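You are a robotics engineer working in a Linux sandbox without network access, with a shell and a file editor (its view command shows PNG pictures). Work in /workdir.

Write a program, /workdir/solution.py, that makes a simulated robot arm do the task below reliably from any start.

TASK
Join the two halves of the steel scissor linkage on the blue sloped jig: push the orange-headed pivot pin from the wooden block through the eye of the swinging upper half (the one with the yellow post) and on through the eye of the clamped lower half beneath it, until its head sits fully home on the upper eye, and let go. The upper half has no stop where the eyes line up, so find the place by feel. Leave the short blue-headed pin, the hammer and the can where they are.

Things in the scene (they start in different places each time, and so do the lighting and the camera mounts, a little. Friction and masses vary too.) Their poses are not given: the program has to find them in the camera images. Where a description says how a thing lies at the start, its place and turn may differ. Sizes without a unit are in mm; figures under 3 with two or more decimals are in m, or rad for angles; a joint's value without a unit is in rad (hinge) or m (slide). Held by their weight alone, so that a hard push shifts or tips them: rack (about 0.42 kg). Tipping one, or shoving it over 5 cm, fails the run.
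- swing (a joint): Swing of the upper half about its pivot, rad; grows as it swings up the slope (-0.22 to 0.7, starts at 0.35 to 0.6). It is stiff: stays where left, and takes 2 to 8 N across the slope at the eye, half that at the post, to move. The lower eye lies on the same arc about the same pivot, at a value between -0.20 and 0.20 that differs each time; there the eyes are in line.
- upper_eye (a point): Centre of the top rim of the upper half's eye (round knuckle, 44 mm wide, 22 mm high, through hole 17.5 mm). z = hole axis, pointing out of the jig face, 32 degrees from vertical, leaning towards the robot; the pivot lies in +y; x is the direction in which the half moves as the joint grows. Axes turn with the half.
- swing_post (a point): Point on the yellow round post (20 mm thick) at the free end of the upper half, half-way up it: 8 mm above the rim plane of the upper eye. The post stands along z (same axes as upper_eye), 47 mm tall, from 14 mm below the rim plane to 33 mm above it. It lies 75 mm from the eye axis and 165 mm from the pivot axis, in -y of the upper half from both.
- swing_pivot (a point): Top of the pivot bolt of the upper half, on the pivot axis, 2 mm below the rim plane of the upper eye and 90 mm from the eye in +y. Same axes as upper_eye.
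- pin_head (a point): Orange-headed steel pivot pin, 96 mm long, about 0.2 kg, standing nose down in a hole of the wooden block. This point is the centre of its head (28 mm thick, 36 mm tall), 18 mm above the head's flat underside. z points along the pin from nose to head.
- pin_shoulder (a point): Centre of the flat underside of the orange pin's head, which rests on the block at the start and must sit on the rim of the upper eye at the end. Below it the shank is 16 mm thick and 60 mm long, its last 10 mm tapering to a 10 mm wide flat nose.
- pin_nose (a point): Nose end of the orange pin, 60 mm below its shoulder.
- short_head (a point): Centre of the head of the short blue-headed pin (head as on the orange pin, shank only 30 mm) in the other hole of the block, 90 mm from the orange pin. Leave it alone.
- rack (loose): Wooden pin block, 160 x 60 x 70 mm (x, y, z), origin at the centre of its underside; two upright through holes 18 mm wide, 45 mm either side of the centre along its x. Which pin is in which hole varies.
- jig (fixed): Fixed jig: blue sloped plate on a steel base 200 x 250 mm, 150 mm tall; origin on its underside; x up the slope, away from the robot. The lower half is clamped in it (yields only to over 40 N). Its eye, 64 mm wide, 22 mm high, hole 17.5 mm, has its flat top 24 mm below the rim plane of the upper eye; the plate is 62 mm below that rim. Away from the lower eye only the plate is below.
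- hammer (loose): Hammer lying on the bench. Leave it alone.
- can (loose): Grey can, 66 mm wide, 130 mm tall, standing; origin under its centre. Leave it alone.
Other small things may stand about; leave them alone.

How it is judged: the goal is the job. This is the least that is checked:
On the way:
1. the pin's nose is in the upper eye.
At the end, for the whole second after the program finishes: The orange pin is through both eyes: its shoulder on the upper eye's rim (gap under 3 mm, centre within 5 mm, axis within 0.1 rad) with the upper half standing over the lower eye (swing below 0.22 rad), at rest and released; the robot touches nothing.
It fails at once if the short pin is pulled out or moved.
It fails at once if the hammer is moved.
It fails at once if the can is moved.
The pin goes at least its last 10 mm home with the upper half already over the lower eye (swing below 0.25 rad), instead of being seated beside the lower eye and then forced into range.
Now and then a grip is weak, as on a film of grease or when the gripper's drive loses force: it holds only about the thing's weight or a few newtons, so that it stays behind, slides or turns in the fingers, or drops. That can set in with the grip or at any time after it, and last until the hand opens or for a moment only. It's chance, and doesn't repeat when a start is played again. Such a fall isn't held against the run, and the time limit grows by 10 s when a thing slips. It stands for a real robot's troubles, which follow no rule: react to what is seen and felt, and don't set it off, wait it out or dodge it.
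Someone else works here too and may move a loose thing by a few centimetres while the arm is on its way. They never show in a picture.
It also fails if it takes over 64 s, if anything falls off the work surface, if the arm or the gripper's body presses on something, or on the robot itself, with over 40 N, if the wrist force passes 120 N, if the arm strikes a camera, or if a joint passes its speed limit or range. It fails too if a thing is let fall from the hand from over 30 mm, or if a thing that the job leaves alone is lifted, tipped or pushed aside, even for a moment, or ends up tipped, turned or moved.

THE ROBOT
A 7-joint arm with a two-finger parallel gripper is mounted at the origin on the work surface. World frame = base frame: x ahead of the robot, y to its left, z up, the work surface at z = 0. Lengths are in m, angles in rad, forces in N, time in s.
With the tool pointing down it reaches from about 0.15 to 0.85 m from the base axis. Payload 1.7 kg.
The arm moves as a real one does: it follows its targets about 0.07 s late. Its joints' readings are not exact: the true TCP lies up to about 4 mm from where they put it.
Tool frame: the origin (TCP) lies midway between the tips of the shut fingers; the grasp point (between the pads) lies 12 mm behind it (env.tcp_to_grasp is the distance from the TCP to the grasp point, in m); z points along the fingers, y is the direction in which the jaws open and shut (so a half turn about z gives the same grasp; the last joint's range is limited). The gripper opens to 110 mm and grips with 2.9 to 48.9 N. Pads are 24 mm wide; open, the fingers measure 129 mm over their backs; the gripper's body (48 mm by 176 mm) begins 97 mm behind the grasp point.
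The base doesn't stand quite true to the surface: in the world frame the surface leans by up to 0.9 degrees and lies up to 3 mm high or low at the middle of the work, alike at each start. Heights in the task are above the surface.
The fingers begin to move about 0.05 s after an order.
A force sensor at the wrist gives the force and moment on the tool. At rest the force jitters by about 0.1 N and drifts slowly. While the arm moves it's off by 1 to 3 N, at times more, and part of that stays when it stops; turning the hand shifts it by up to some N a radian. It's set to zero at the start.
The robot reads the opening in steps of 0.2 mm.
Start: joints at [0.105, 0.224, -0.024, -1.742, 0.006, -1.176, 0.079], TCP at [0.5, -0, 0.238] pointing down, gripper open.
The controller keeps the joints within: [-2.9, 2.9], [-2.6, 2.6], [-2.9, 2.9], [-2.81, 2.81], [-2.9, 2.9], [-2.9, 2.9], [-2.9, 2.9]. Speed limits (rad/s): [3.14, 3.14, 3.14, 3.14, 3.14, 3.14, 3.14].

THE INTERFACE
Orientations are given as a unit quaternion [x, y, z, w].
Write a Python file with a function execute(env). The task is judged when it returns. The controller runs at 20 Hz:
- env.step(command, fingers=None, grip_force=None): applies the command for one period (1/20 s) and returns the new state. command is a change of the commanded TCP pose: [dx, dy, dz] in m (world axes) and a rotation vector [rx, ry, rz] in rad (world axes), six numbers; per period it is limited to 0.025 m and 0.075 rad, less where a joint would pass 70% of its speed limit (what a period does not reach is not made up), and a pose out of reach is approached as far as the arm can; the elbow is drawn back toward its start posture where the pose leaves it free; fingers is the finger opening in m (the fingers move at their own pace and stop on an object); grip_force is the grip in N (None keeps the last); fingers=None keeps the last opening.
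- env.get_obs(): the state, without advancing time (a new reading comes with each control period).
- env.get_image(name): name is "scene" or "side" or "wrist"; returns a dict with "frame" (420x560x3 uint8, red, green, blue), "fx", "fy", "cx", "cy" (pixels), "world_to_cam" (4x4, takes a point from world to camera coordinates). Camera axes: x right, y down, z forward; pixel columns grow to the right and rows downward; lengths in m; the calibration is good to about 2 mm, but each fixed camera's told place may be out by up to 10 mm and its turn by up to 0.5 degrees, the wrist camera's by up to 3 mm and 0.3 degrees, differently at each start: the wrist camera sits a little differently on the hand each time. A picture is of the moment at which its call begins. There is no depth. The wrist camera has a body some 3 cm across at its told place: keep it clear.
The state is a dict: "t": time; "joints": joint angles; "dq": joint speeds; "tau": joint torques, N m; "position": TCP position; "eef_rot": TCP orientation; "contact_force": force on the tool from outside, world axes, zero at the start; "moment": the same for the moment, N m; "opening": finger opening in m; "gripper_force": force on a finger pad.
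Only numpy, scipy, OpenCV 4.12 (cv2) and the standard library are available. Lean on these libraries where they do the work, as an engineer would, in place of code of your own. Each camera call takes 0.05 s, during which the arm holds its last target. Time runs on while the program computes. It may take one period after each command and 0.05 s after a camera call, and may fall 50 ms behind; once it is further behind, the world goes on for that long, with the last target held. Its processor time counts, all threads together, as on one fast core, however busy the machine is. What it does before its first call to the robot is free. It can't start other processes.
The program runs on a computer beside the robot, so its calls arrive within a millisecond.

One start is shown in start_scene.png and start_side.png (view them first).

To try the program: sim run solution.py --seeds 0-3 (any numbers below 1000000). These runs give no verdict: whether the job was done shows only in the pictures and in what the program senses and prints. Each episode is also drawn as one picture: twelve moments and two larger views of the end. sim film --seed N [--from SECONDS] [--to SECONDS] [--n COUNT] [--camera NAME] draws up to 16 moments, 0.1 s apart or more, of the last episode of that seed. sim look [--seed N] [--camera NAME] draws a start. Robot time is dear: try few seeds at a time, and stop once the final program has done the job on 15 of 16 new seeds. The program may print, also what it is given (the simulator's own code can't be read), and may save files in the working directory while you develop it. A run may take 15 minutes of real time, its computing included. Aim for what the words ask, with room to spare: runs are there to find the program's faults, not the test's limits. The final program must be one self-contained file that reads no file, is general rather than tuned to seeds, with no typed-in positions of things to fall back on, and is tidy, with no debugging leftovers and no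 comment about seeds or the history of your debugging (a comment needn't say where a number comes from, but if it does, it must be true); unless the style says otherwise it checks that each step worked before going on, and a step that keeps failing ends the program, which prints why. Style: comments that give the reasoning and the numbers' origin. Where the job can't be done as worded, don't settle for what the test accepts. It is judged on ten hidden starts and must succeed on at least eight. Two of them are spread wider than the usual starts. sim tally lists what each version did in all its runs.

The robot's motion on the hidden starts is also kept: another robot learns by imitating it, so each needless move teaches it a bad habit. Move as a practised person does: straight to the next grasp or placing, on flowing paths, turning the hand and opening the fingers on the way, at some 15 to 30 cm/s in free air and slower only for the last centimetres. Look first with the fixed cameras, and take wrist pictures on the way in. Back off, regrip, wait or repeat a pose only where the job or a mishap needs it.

View /workdir/start_scene.png

View /workdir/start_side.png

```bash
cd /workdir; ls -la; sim --help; sim run --help; sim look --help; sim film --help; nproc; python3 -c "import matplotlib; print(matplotlib.__version__)"
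```

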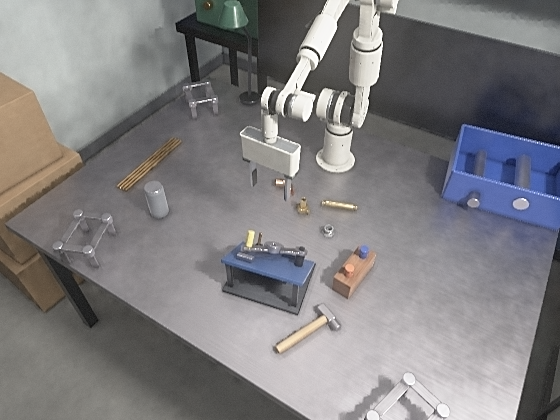

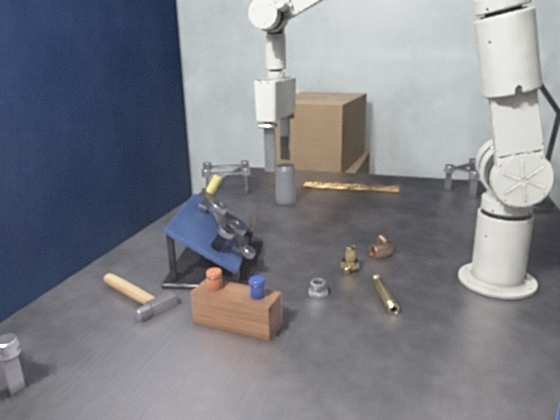

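```text
total 640
drwxr-xr-x  3 agent agent   4096 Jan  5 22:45 .
drwxr-xr-x 23 root  root    4096 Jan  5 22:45 ..
drwxr-xr-x  2 agent agent   4096 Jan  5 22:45 pics
-rw-r--r--  1 agent agent 331613 Jan  1  1970 start_scene.png
-rw-r--r--  1 agent agent 311130 Jan  1  1970 start_side.png
usage: sim [-h] {run,look,film,tally} ...

positional arguments:
  {run,look,film,tally}

options:
  -h, --help            show this help message and exit
usage: sim run [-h] [--seeds SEEDS] [--film] program

positional arguments:
  program

options:
  -h, --help     show this help message and exit
  --seeds SEEDS
  --film
usage: sim look [-h] [--seed SEED] [--camera CAMERA]

options:
  -h, --help       show this help message and exit
  --seed SEED
  --camera CAMERA
usage: sim film [-h] [--seed SEED] [--from START] [--to STOP] [--n N]
                [--camera CAMERA]

options:
  -h, --help       show this help message and exit
  --seed SEED
  --from START
  --to STOP
  --n N
  --camera CAMERA
4
Traceback (most recent call last):
  File "<string>", line 1, in <module>
    import matplotlib; print(matplotlib.__version__)
    ^^^^^^^^^^^^^^^^^
ModuleNotFoundError: No module named 'matplotlib'
```

```bash
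cd /workdir; for s in 0 1 2 3; do sim look --seed $s; done; sim look --seed 0 --camera wrist; ls -la pics; sim tally
```

```text
picture: /workdir/pics/look_1.png
picture: /workdir/pics/look_2.png
picture: /workdir/pics/look_3.png
picture: /workdir/pics/look_4.png
picture: /workdir/pics/look_5.png
total 1636
drwxr-xr-x 2 agent agent   4096 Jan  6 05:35 .
drwxr-xr-x 3 agent agent   4096 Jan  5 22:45 ..
-rw-r--r-- 1 agent agent 329668 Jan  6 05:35 look_1.png
-rw-r--r-- 1 agent agent 328794 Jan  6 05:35 look_2.png
-rw-r--r-- 1 agent agent 336770 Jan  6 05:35 look_3.png
-rw-r--r-- 1 agent agent 340277 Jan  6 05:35 look_4.png
-rw-r--r-- 1 agent agent 318204 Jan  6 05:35 look_5.png
no runs yet
```

```bash
cd /workdir; python3 -c "
import cv2,numpy as np
im=[cv2.imread(f'pics/look_{i}.png') for i in range(1,6)]
print([i.shape for i in im])
im.append(im[0]*0)
cv2.imwrite('m.png',np.vstack([np.hstack(im[:3]),np.hstack(im[3:])]))"
```

View /workdir/m.png

```text
[(420, 560, 3), (420, 560, 3), (420, 560, 3), (420, 560, 3), (420, 560, 3)]
```

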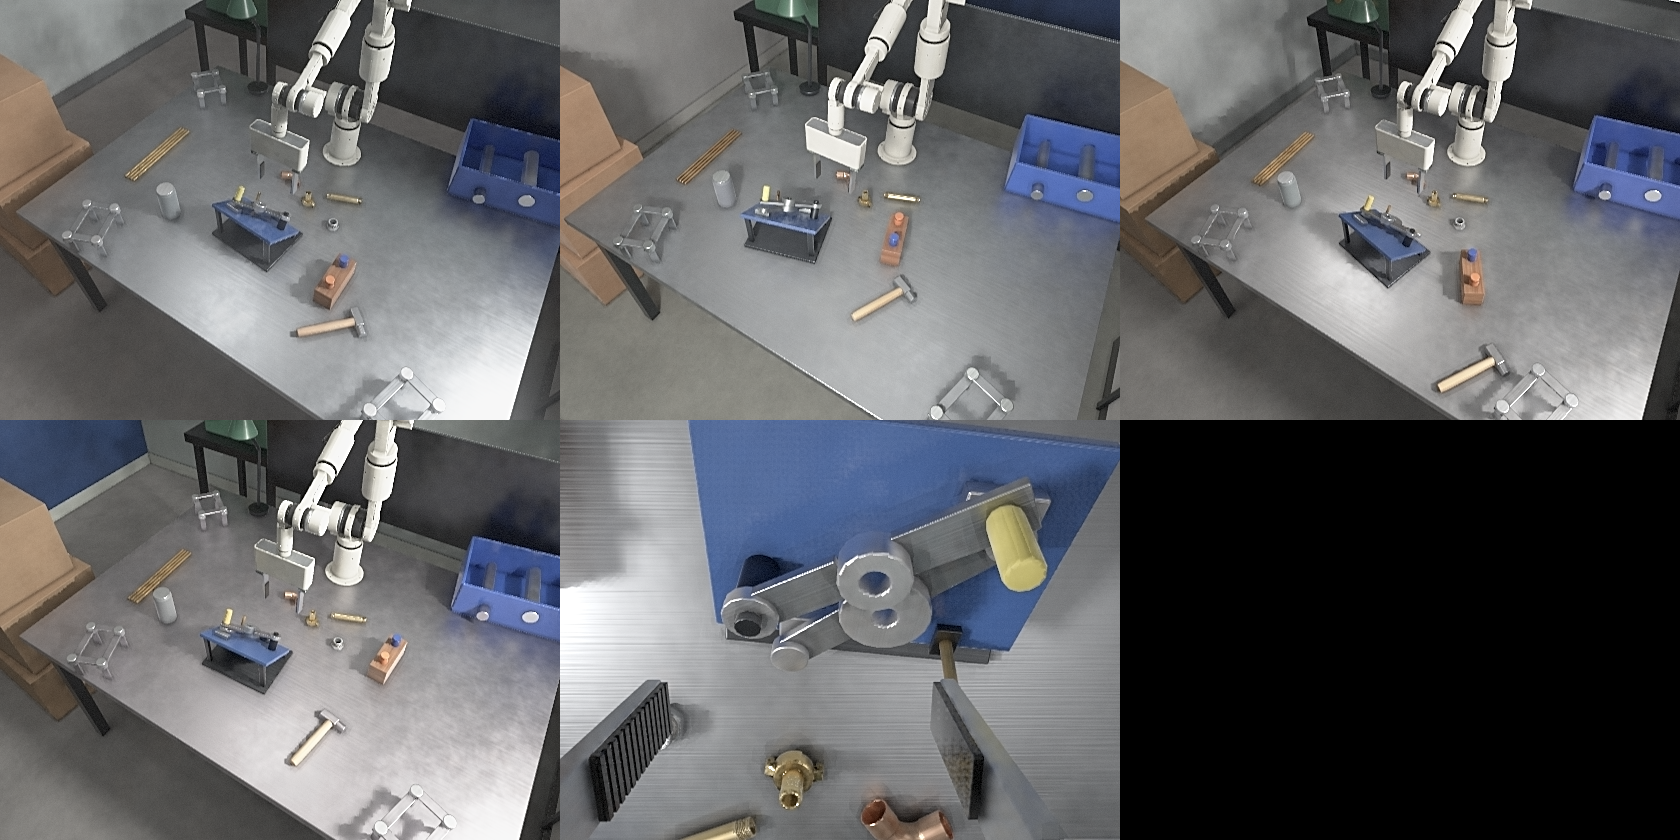

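```bash
cd /workdir; mkdir -p d; cat > probe.py <<'E'
import numpy as np, pickle, os, glob
def execute(env):
    o=env.get_obs()
    ims={n:env.get_image(n) for n in ('scene','side','wrist')}
    k=int(abs(ims['scene']['world_to_cam'][0,3])*1e7)%100000
    pickle.dump((o,ims),open(f'/workdir/d/start_{k}.pkl','wb'))
    np.set_printoptions(precision=4,suppress=True)
    print(k,o,env.tcp_to_grasp)
    for n,i in ims.items(): print(n,i['fx'],i['fy'],i['cx'],i['cy'],np.linalg.inv(i['world_to_cam'])[:3])
E
time sim run probe.py --seeds 0-7; ls d
```

```text
seed 0: ran (1.45 s)
  peaks (forces smoothed over 0.04 s; joint_speed as a share of its limit): {'wrist_N': 0.01, 'joint_speed': 0.0}
  printed:
    4452 {'t': 0.0, 'joints': array([ 0.1047,  0.2236, -0.0238, -1.7424,  0.0058, -1.1758,  0.0792]), 'dq': array([-0.0021, -0.0011, -0.0018,  0.0004,  0.0008,  0.0021,  0.0004]), 'tau': array([ -0.2318, -20.7266,  -0.8023,  11.8934,  -0.492 ,   0.0566,
             0.0049]), 'position': array([0.4999, 0.    , 0.2384]), 'eef_rot': array([ 1.    ,  0.    , -0.0001, -0.    ]), 'contact_force': array([0., 0., 0.]), 'moment': array([-0.0015, -0.001 , -0.0022]), 'gripper_force': 0.0, 'opening': 0.11036} 0.0115
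    scene 433.26447230750085 433.26447230750085 273.47500997034115 209.89241079154152 [[-0.5472  0.6219 -0.5602  1.3033]
     [ 0.8366  0.4262 -0.3442  0.4935]
     [ 0.0247 -0.657  -0.7535  1.2112]]
    side 465.6595052478015 465.6595052478015 278.2826802559876 200.8054822105097 [[-0.952  -0.1234  0.28    0.197 ]
     [-0.3047  0.2965 -0.9051  1.0228]
     [ 0.0287 -0.947  -0.3198  0.4902]]
    wrist 456.86438088258524 456.86438088258524 275.65042467334973 209.1712288873809 [[-0.     -0.9612 -0.2758  0.5821]
     [-1.      0.     -0.0001 -0.016 ]
     [ 0.0001  0.2758 -0.9612  0.4176]]
seed 1: ran (1.45 s)
  peaks (forces smoothed over 0.04 s; joint_speed as a share of its limit): {'wrist_N': 0.01, 'joint_speed': 0.0}
  printed:
    98141 {'t': 0.0, 'joints': array([ 0.1047,  0.2236, -0.0238, -1.7425,  0.0058, -1.1758,  0.0792]), 'dq': array([-0.0018, -0.0003,  0.0021,  0.0021,  0.0011,  0.0006,  0.001 ]), 'tau': array([ -0.2311, -20.7213,  -0.7998,  11.8997,  -0.4873,   0.0586,
             0.0048]), 'position': array([0.4999, 0.    , 0.2384]), 'eef_rot': array([ 1.    ,  0.    , -0.0001, -0.    ]), 'contact_force': array([0., 0., 0.]), 'moment': array([ 0.0022, -0.005 ,  0.0015]), 'gripper_force': 0.0, 'opening': 0.11036} 0.0115
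    scene 433.26447230750085 433.26447230750085 273.47500997034115 209.89241079154152 [[-0.5257  0.6316 -0.5698  1.3073]
     [ 0.8504  0.4069 -0.3336  0.4736]
     [ 0.0212 -0.66   -0.751   1.1688]]
    side 465.6595052478015 465.6595052478015 278.2826802559876 200.8054822105097 [[-0.958  -0.0834  0.2744  0.1969]
     [-0.2866  0.3155 -0.9046  1.0365]
     [-0.0111 -0.9452 -0.3262  0.5052]]
    wrist 456.86438088258524 456.86438088258524 275.65042467334973 209.1712288873809 [[-0.     -0.9612 -0.2758  0.5821]
     [-1.      0.     -0.0001 -0.016 ]
     [ 0.0001  0.2758 -0.9612  0.4176]]
seed 2: ran (1.45 s)
  peaks (forces smoothed over 0.04 s; joint_speed as a share of its limit): {'wrist_N': 0.01, 'joint_speed': 0.0}
  printed:
    98049 {'t': 0.0, 'joints': array([ 0.1047,  0.2236, -0.0238, -1.7424,  0.0058, -1.1758,  0.0792]), 'dq': array([ 0.0011,  0.0005,  0.0011, -0.0011,  0.0008, -0.0004,  0.0003]), 'tau': array([ -0.2319, -20.7261,  -0.8077,  11.8933,  -0.4906,   0.057 ,
            -0.0008]), 'position': array([0.4999, 0.    , 0.2384]), 'eef_rot': array([ 1.    ,  0.    , -0.0001, -0.    ]), 'contact_force': array([0., 0., 0.]), 'moment': array([ 0.0006,  0.0029, -0.0016]), 'gripper_force': 0.0, 'opening': 0.11036} 0.0115
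    scene 433.26447230750085 433.26447230750085 273.47500997034115 209.89241079154152 [[-0.5407  0.6294 -0.5581  1.3211]
     [ 0.8412  0.4056 -0.3577  0.503 ]
     [ 0.0012 -0.6629 -0.7487  1.1929]]
    side 465.6595052478015 465.6595052478015 278.2826802559876 200.8054822105097 [[-0.9514 -0.1128  0.2865  0.1945]
     [-0.3078  0.3192 -0.8963  1.0427]
     [ 0.0096 -0.9409 -0.3384  0.5278]]
    wrist 456.86438088258524 456.86438088258524 275.65042467334973 209.1712288873809 [[-0.     -0.9612 -0.2758  0.5821]
     [-1.      0.     -0.0001 -0.016 ]
     [ 0.0001  0.2758 -0.9612  0.4176]]
seed 3: ran (1.45 s)
  peaks (forces smoothed over 0.04 s; joint_speed as a share of its limit): {'wrist_N': 0.01, 'joint_speed': 0.0}
  printed:
    69481 {'t': 0.0, 'joints': array([ 0.1047,  0.2236, -0.0239, -1.7425,  0.0058, -1.1758,  0.0792]), 'dq': array([ 0.0001,  0.0009, -0.0005, -0.0006, -0.0001, -0.0022,  0.0001]), 'tau': array([ -0.2265, -20.7239,  -0.8049,  11.8885,  -0.4907,   0.06  ,
             0.0059]), 'position': array([0.4999, 0.    , 0.2384]), 'eef_rot': array([ 1.    ,  0.    , -0.0001, -0.    ]), 'contact_force': array([0., 0., 0.]), 'moment': array([-0.0015, -0.002 , -0.0031]), 'gripper_force': 0.0, 'opening': 0.11036} 0.0115
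    scene 433.26447230750085 433.26447230750085 273.47500997034115 209.89241079154152 [[-0.5414  0.6286 -0.5583  1.3217]
     [ 0.8408  0.4099 -0.3536  0.4885]
     [ 0.0066 -0.6609 -0.7505  1.1943]]
    side 465.6595052478015 465.6595052478015 278.2826802559876 200.8054822105097 [[-0.9549 -0.103   0.2783  0.1765]
     [-0.2962  0.2722 -0.9155  1.0504]
     [ 0.0186 -0.9567 -0.2904  0.4933]]
    wrist 456.86438088258524 456.86438088258524 275.65042467334973 209.1712288873809 [[-0.     -0.9612 -0.2758  0.5821]
     [-1.      0.     -0.0001 -0.016 ]
     [ 0.0001  0.2758 -0.9612  0.4176]]
seed 4: ran (1.45 s)
  peaks (forces smoothed over 0.04 s; joint_speed as a share of its limit): {'wrist_N': 0.01, 'joint_speed': 0.0}
  printed:
    98795 {'t': 0.0, 'joints': array([ 0.1047,  0.2236, -0.0238, -1.7424,  0.0058, -1.1758,  0.0792]), 'dq': array([-0.0007, -0.0011, -0.001 ,  0.0009,  0.0006, -0.0014,  0.0001]), 'tau': array([ -0.23  , -20.7304,  -0.8069,  11.8943,  -0.4931,   0.0639,
            -0.0021]), 'position': array([0.4999, 0.    , 0.2384]), 'eef_rot': array([ 1.    ,  0.    , -0.0001, -0.    ]), 'contact_force': array([0., 0., 0.]), 'moment': array([ 0.0058, -0.0042,  0.0062]), 'gripper_force': 0.0, 'opening': 0.11036} 0.0115
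    scene 433.26447230750085 433.26447230750085 273.47500997034115 209.89241079154152 [[-0.5281  0.6237 -0.5764  1.3189]
     [ 0.8492  0.3955 -0.3501  0.5123]
     [ 0.0096 -0.6743 -0.7384  1.1976]]
    side 465.6595052478015 465.6595052478015 278.2826802559876 200.8054822105097 [[-0.9627 -0.1058  0.249   0.2125]
     [-0.2701  0.322  -0.9074  1.0079]
     [ 0.0158 -0.9408 -0.3386  0.5194]]
    wrist 456.86438088258524 456.86438088258524 275.65042467334973 209.1712288873809 [[-0.     -0.9612 -0.2758  0.5821]
     [-1.      0.     -0.0001 -0.016 ]
     [ 0.0001  0.2758 -0.9612  0.4176]]
seed 5: ran (1.45 s)
  peaks (forces smoothed over 0.04 s; joint_speed as a share of its limit): {'wrist_N': 0.01, 'joint_speed': 0.0}
  printed:
    94493 {'t': 0.0, 'joints': array([ 0.1047,  0.2236, -0.0238, -1.7425,  0.0058, -1.1758,  0.0792]), 'dq': array([-0.0011, -0.002 ,  0.0005,  0.0004,  0.0007, -0.0035, -0.0011]), 'tau': array([ -0.2278, -20.7317,  -0.802 ,  11.8861,  -0.494 ,   0.0557,
             0.007 ]), 'position': array([0.4999, 0.    , 0.2384]), 'eef_rot': array([ 1.    ,  0.    , -0.0001, -0.    ]), 'contact_force': array([0., 0., 0.]), 'moment': array([-0.0005,  0.0013,  0.0021]), 'gripper_force': 0.0, 'opening': 0.11036} 0.0115
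    scene 433.26447230750085 433.26447230750085 273.47500997034115 209.89241079154152 [[-0.5663  0.6069 -0.5577  1.3114]
     [ 0.8237  0.4405 -0.3571  0.484 ]
     [ 0.0289 -0.6616 -0.7493  1.1953]]
    side 465.6595052478015 465.6595052478015 278.2826802559876 200.8054822105097 [[-0.9552 -0.0748  0.2863  0.1778]
     [-0.2953  0.3037 -0.9059  1.0328]
     [-0.0192 -0.9498 -0.3122  0.5131]]
    wrist 456.86438088258524 456.86438088258524 275.65042467334973 209.1712288873809 [[-0.     -0.9612 -0.2758  0.5821]
     [-1.      0.     -0.0001 -0.016 ]
     [ 0.0001  0.2758 -0.9612  0.4176]]
seed 6: ran (1.45 s)
  peaks (forces smoothed over 0.04 s; joint_speed as a share of its limit): {'wrist_N': 0.01, 'joint_speed': 0.0}
  printed:
    26910 {'t': 0.0, 'joints': array([ 0.1047,  0.2236, -0.0238, -1.7425,  0.0058, -1.1758,  0.0792]), 'dq': array([ 0.    , -0.0013, -0.0008,  0.001 ,  0.0003, -0.0015,  0.0003]), 'tau': array([ -0.2255, -20.7216,  -0.8021,  11.8943,  -0.4964,   0.0597,
             0.0011]), 'position': array([0.4999, 0.    , 0.2384]), 'eef_rot': array([ 1.    ,  0.    , -0.0001, -0.    ]), 'contact_force': array([0., 0., 0.]), 'moment': array([0.0025, 0.0009, 0.0012]), 'gripper_force': 0.0, 'opening': 0.11036} 0.0115
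    scene 433.26447230750085 433.26447230750085 273.47500997034115 209.89241079154152 [[-0.539   0.6319 -0.5569  1.3058]
     [ 0.8422  0.4157 -0.3434  0.4911]
     [ 0.0145 -0.6541 -0.7563  1.2031]]
    side 465.6595052478015 465.6595052478015 278.2826802559876 200.8054822105097 [[-0.9578 -0.1138  0.2638  0.1957]
     [-0.2858  0.2827 -0.9156  1.0269]
     [ 0.0296 -0.9524 -0.3033  0.5067]]
    wrist 456.86438088258524 456.86438088258524 275.65042467334973 209.1712288873809 [[-0.     -0.9612 -0.2758  0.5821]
     [-1.      0.     -0.0001 -0.016 ]
     [ 0.0001  0.2758 -0.9612  0.4176]]
seed 7: ran (1.45 s)
  peaks (forces smoothed over 0.04 s; joint_speed as a share of its limit): {'wrist_N': 0.01, 'joint_speed': 0.0}
  printed:
    20674 {'t': 0.0, 'joints': array([ 0.1047,  0.2236, -0.0238, -1.7425,  0.0058, -1.1758,  0.0792]), 'dq': array([-0.    , -0.0001,  0.0015, -0.0008,  0.0006, -0.0002, -0.0007]), 'tau': array([ -0.221 , -20.7298,  -0.8109,  11.8992,  -0.4935,   0.051 ,
             0.0052]), 'position': array([0.4999, 0.    , 0.2384]), 'eef_rot': array([ 1.    ,  0.    , -0.0001, -0.    ]), 'contact_force': array([0., 0., 0.]), 'moment': array([-0.0031,  0.0021,  0.0056]), 'gripper_force': 0.0, 'opening': 0.11036} 0.0115
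    scene 433.26447230750085 433.26447230750085 273.47500997034115 209.89241079154152 [[-0.5313  0.6323 -0.5638  1.296 ]
     [ 0.8472  0.3965 -0.3537  0.48  ]
     [-0.0001 -0.6656 -0.7464  1.1696]]
    side 465.6595052478015 465.6595052478015 278.2826802559876 200.8054822105097 [[-0.9545 -0.0856  0.2858  0.1779]
     [-0.2977  0.3343 -0.8942  1.0205]
     [-0.019  -0.9386 -0.3446  0.5133]]
    wrist 456.86438088258524 456.86438088258524 275.65042467334973 209.1712288873809 [[-0.     -0.9612 -0.2758  0.5821]
     [-1.      0.     -0.0001 -0.016 ]
     [ 0.0001  0.2758 -0.9612  0.4176]]
8 run
start_20674.pkl
start_26910.pkl
start_4452.pkl
start_69481.pkl
start_94493.pkl
start_98049.pkl
start_98141.pkl
start_98795.pkl

real	0m13.149s
user	0m0.059s
sys	0m0.013s
```

```bash
cd /workdir; i=0; for k in 4452 98141 98049 69481 98795 94493 26910 20674; do [ -f d/start_$k.pkl ] && mv d/start_$k.pkl d/s$i.pkl; i=$((i+1)); done; python3 -c "
import cv2,numpy as np,pickle
D=[pickle.load(open(f'd/s{i}.pkl','rb'))[1] for i in range(8)]
for n in ('wrist','side','scene'):
  im=[d[n]['frame'][:,:,::-1] for d in D]; im.append(im[0]*0)
  cv2.imwrite(f'm_{n}.png',np.vstack([np.hstack(im[i:i+3]) for i in (0,3,6)]))"
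```

View /workdir/m_wrist.png

View /workdir/m_side.png

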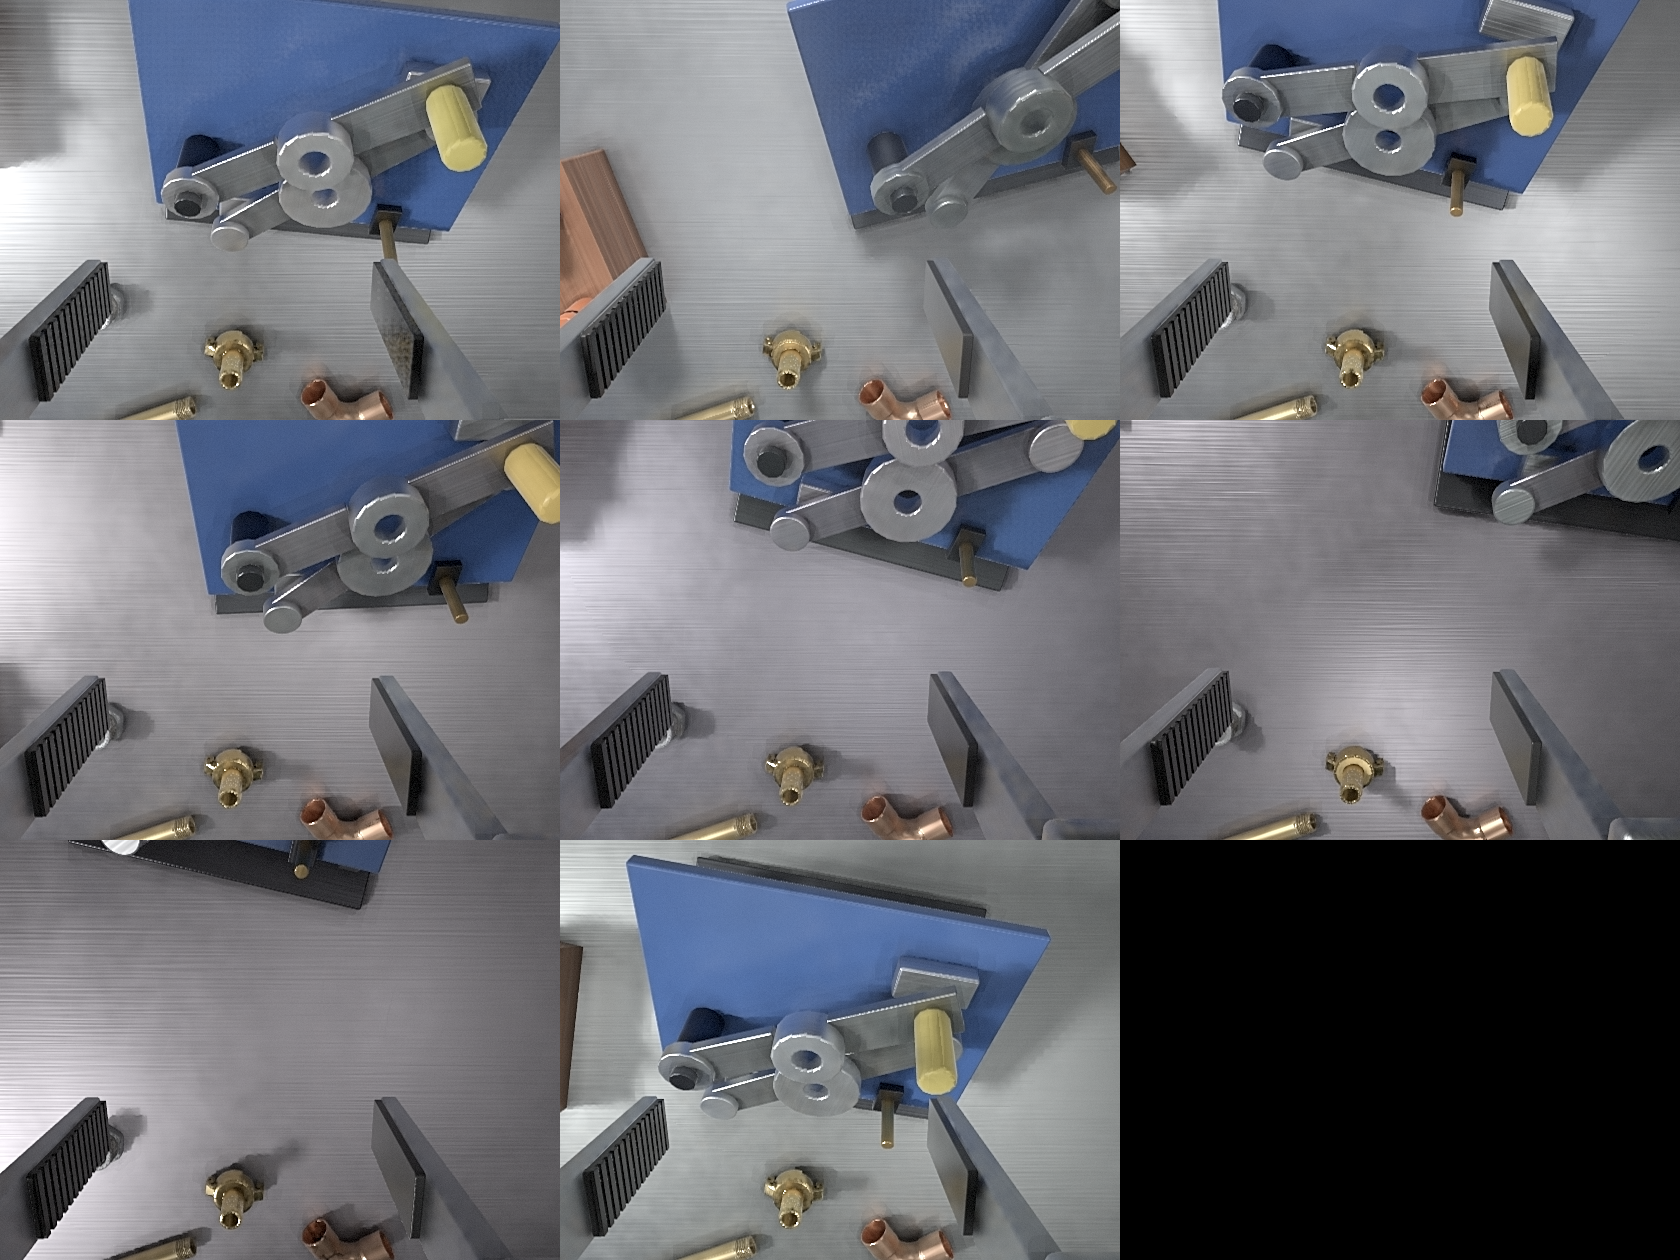

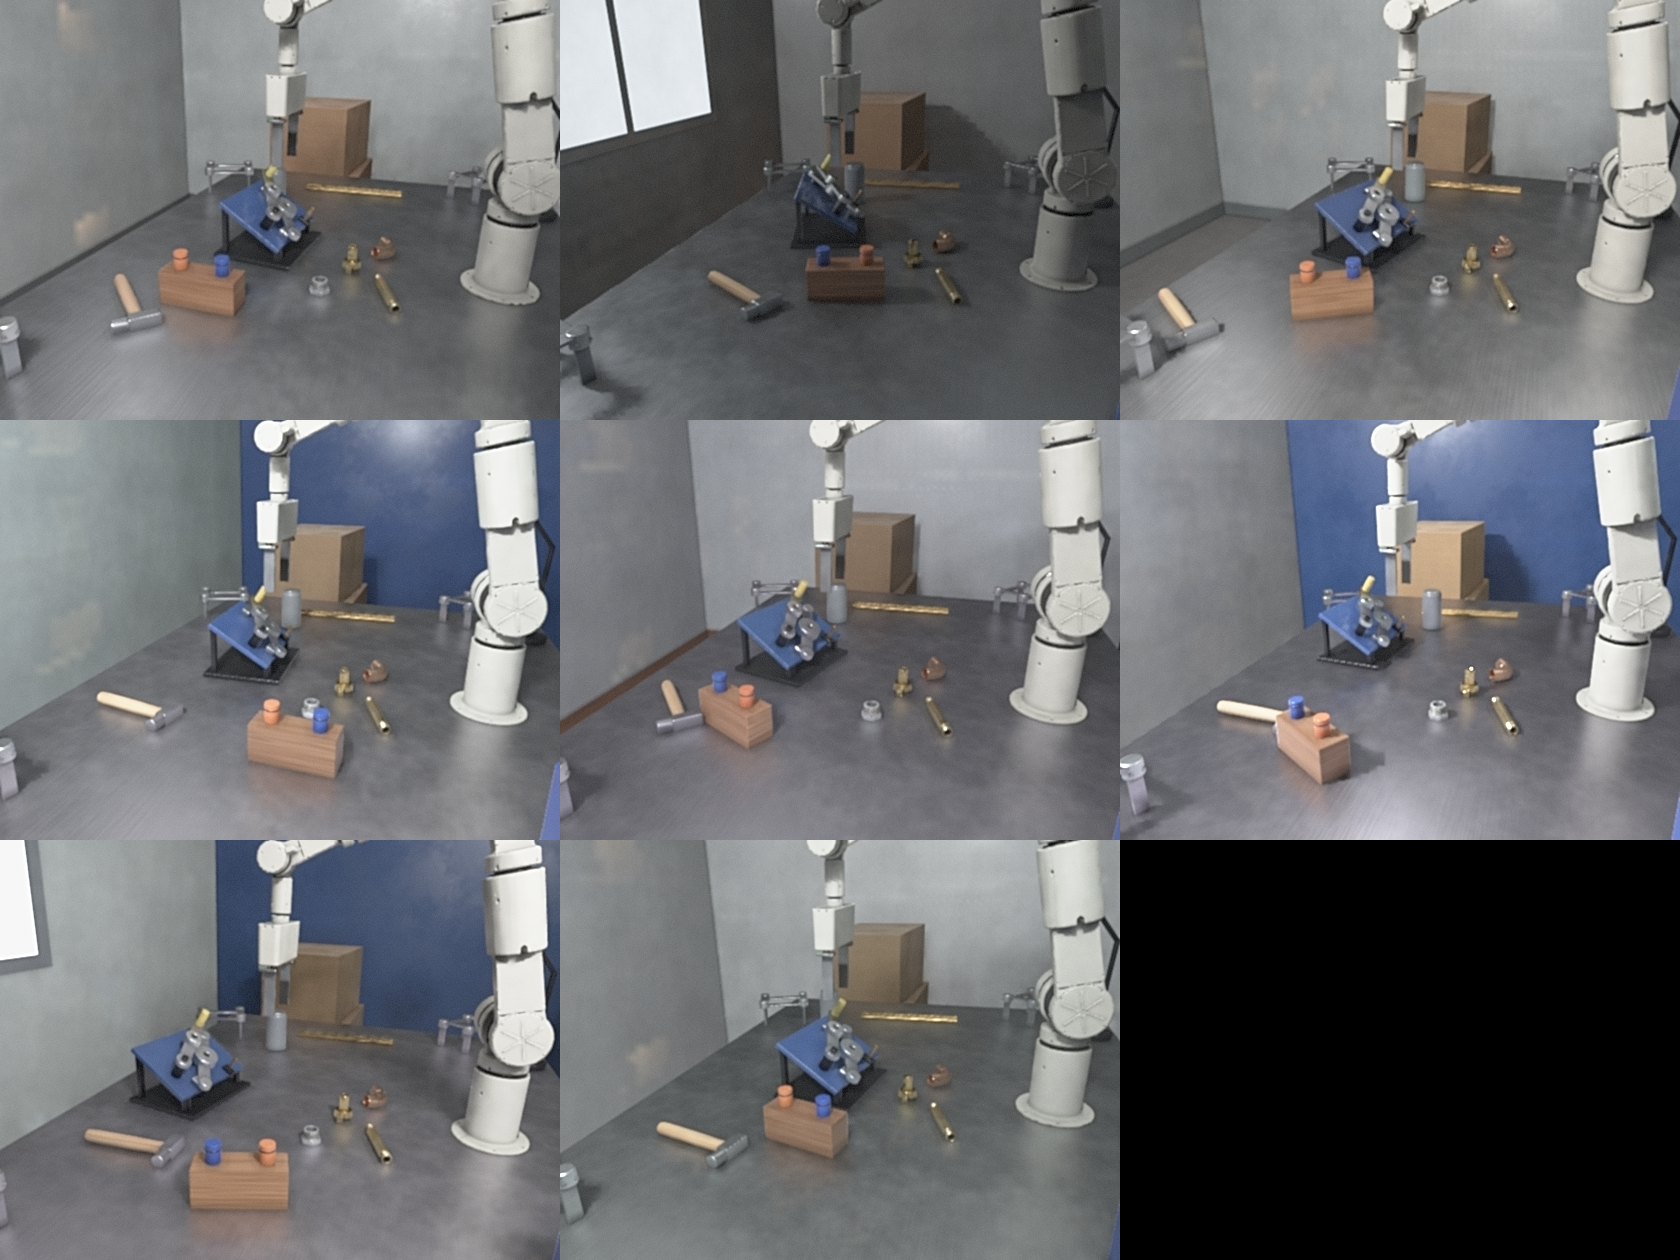

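```bash
cd /workdir; python3 -c "
import cv2,numpy as np,pickle
D=[pickle.load(open(f'd/s{i}.pkl','rb'))[1] for i in range(8)]
r=[]
for i in (0,1,5):
  a=D[i]['side']['frame'][140:370,120:350,::-1]; b=D[i]['scene']['frame'][150:380,170:400,::-1]
  r.append(np.vstack([cv2.resize(x,None,fx=2.8,fy=2.8,interpolation=cv2.INTER_CUBIC) for x in (a,b)]))
cv2.imwrite('m.png',np.hstack(r))
cv2.imwrite('m2.png',cv2.resize(D[7]['wrist']['frame'][:,:,::-1],None,fx=3,fy=3,interpolation=cv2.INTER_CUBIC))"
```

View /workdir/m.png

View /workdir/m2.png

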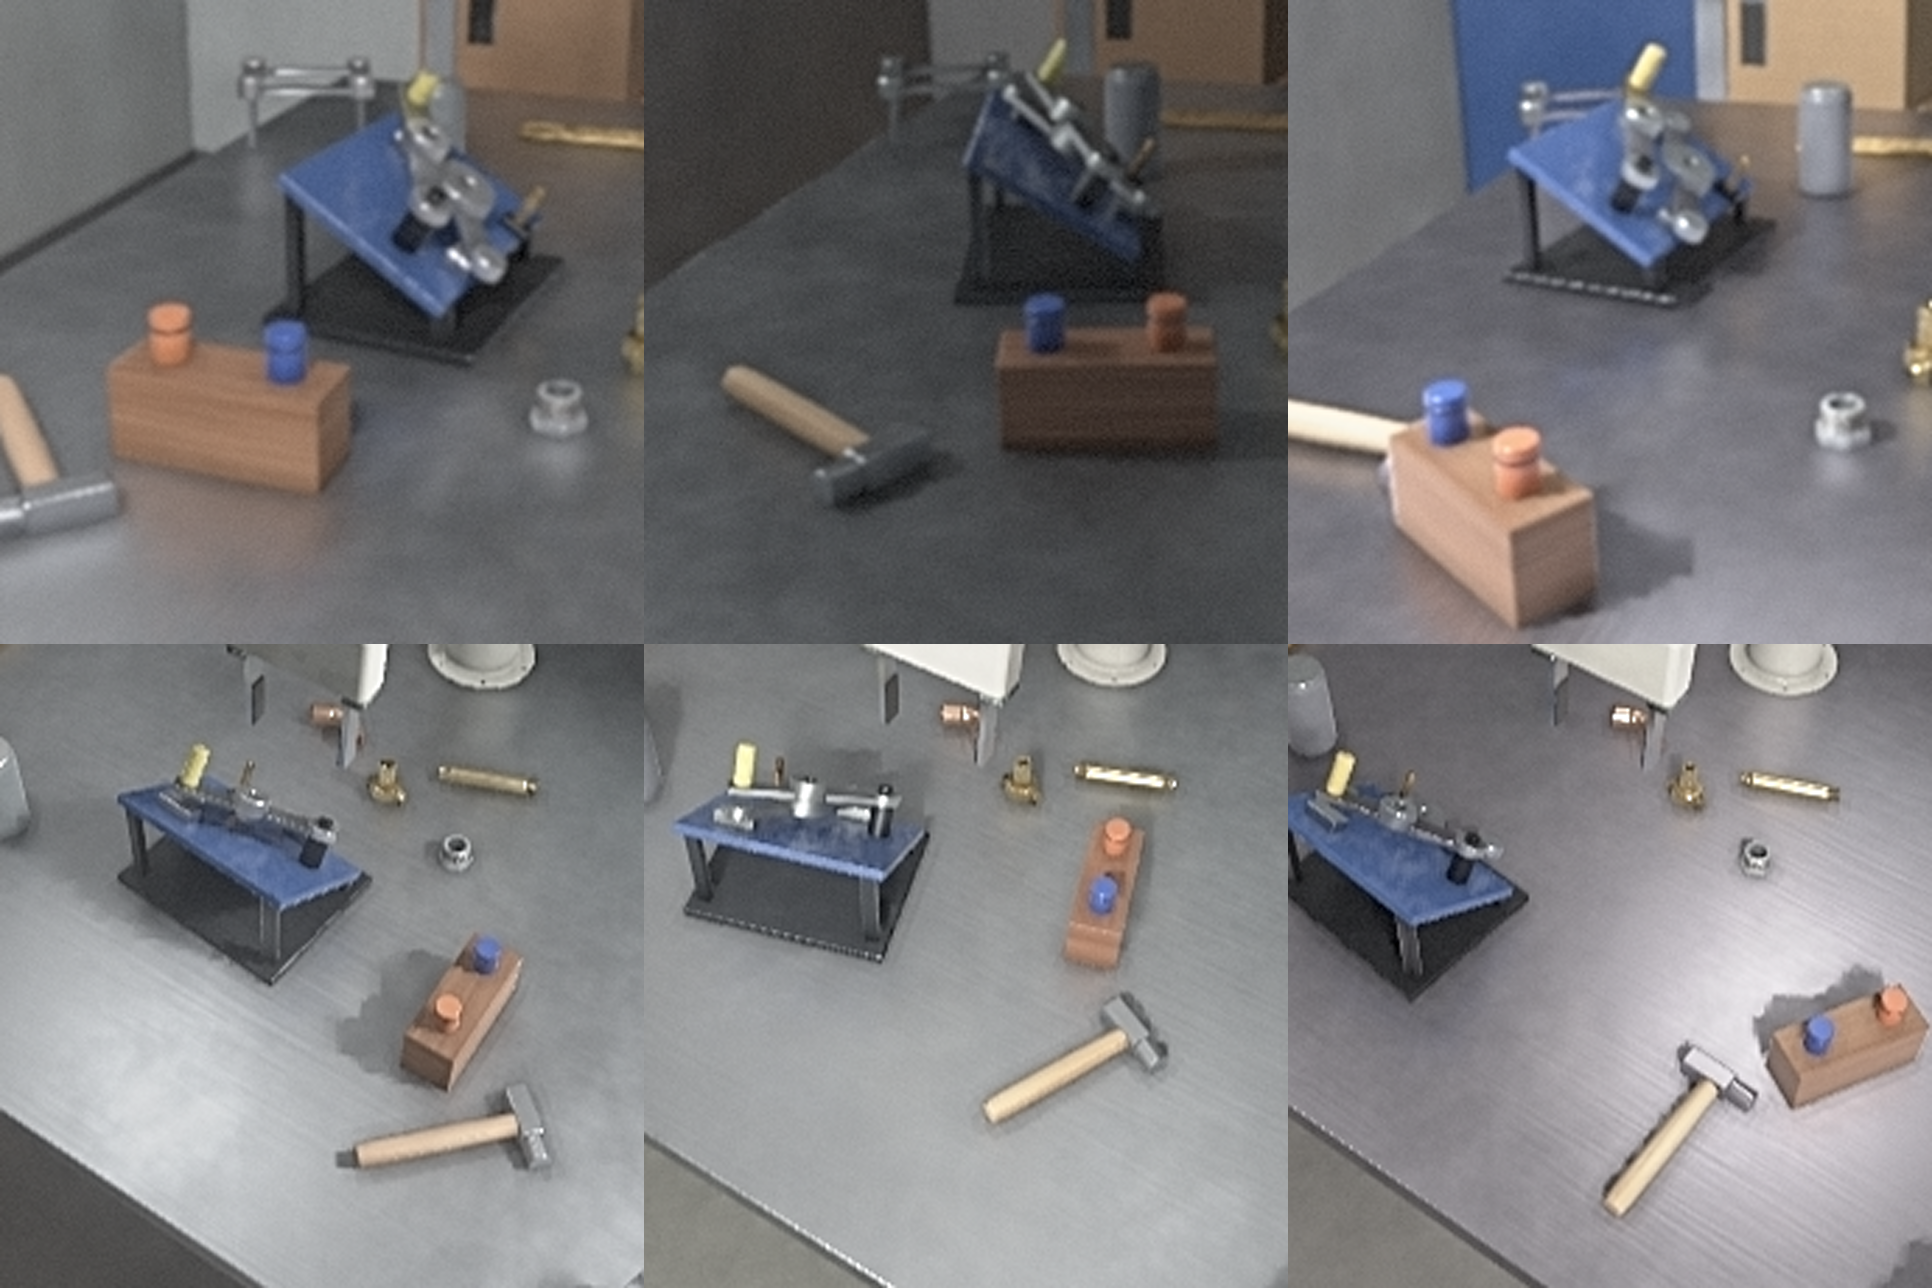

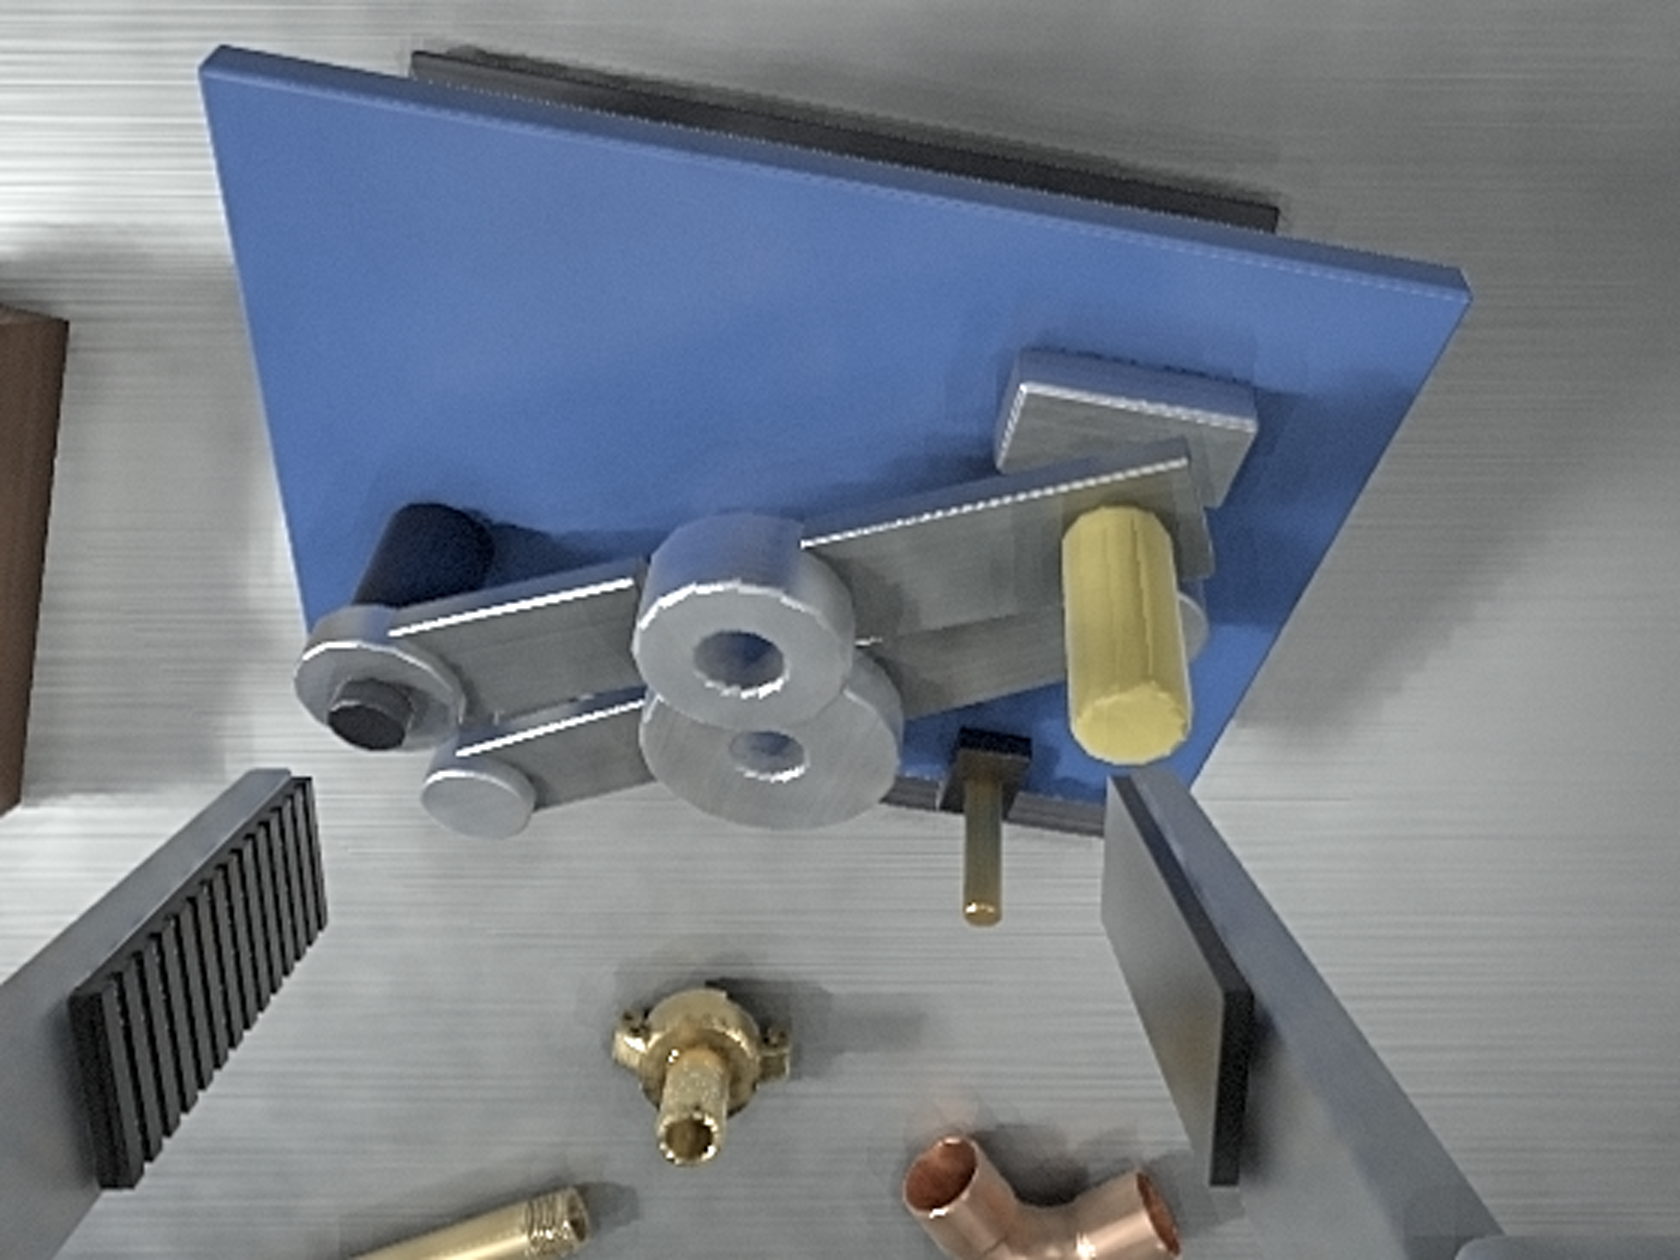

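```bash
cd /workdir; cat > meas.py <<'E'
import cv2,numpy as np,pickle
from scipy.optimize import least_squares
from scipy.spatial.transform import Rotation as Ro
np.set_printoptions(precision=4,suppress=True)
D=[pickle.load(open(f'd/s{i}.pkl','rb'))[1] for i in range(8)]
def proj(c,P):
    q=P@c['world_to_cam'][:3,:3].T+c['world_to_cam'][:3,3]
    return q[...,:2]/q[...,2:]*c['fx']+[c['cx'],c['cy']]
def face(y): return Ro.from_euler('ZY',[y,-np.radians(32)]).as_matrix()
c=D[7]['wrist']
u=(np.array([(741,662),(368,725),(1132,724),(768,755),(201,70),(1470,298)])+.5)/3-.5
def f(p):
    R=face(p[3]);s=p[4];l=p[5]
    d=np.array([np.sin(s),-np.cos(s),0])
    P=np.array([.09*d,[0,0,-.002],.165*d+[0,0,.033],[.09*np.sin(l),-.09*np.cos(l),-.024],[p[6],p[7],-.062],[p[6],p[8],-.062]])
    return (proj(c,P@R.T+p[:3])-u).ravel()
r=least_squares(f,[.55,.09,.13,0,.5,0,.1,.03,-.2]);p=r.x;print(p,r.fun)
def back(c,uv,z):
    T=np.linalg.inv(c['world_to_cam']);R=face(p[3])
    o=R.T@(T[:3,3]-p[:3]);d=R.T@T[:3,:3]@np.array([(uv[0]-c['cx'])/c['fx'],(uv[1]-c['cy'])/c['fx'],1])
    return o+d*(z-o[2])/d[2]
for n,uv,z in [('l',(305,630),-.062),('r',(1190,790),-.062),('b',(900,778),-.062),('b',(1100,803),-.062),('th',(222,45),-.072),('th',(222,45),-.074),('bar',(390,635),-.014),('bar',(632,583),-.014),('bar',(803,546),-.014),('bar',(1187,461),-.014),('bar',(1212,575),-.014),('bar',(500,715),-.014),('rim',(636,655),0),('rim',(851,665),0),('boss',(297,685),-.01),('boss',(463,705),-.01),('brass',(983,912),-.01),('brassb',(985,785),-.05)]:
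    print(n,back(c,(np.array(uv)+.5)/3-.5,z))
E
python3 meas.py
```

```text
[ 0.4781  0.0846  0.1372 -0.1687  0.5221 -0.1984  0.1132  0.0379 -0.2064] [-0.4816 -1.4608  0.1592  0.0915 -0.1523  0.8983  0.6458  0.3591 -0.0238
  0.133   0.0249 -0.1389]
l [-0.0456  0.0408 -0.062 ]
r [-0.0536 -0.2085 -0.062 ]
b [-0.0696 -0.1277 -0.062 ]
b [-0.0663 -0.1861 -0.062 ]
th [ 0.1135  0.0378 -0.072 ]
th [ 0.1124  0.0388 -0.074 ]
bar [ 0.0173 -0.0027 -0.014 ]
bar [ 0.046  -0.0541 -0.014 ]
bar [ 0.0642 -0.0867 -0.014 ]
bar [ 0.1003 -0.1502 -0.014 ]
bar [ 0.0745 -0.164  -0.014 ]
bar [-0.005  -0.0257 -0.014 ]
rim [ 0.0406 -0.0577  0.    ]
rim [ 0.0481 -0.0997  0.    ]
boss [-0.0004  0.0184 -0.01  ]
boss [ 0.002  -0.0187 -0.01  ]
brass [-0.0501 -0.1485 -0.01  ]
brassb [-0.0504 -0.1486 -0.05  ]
```

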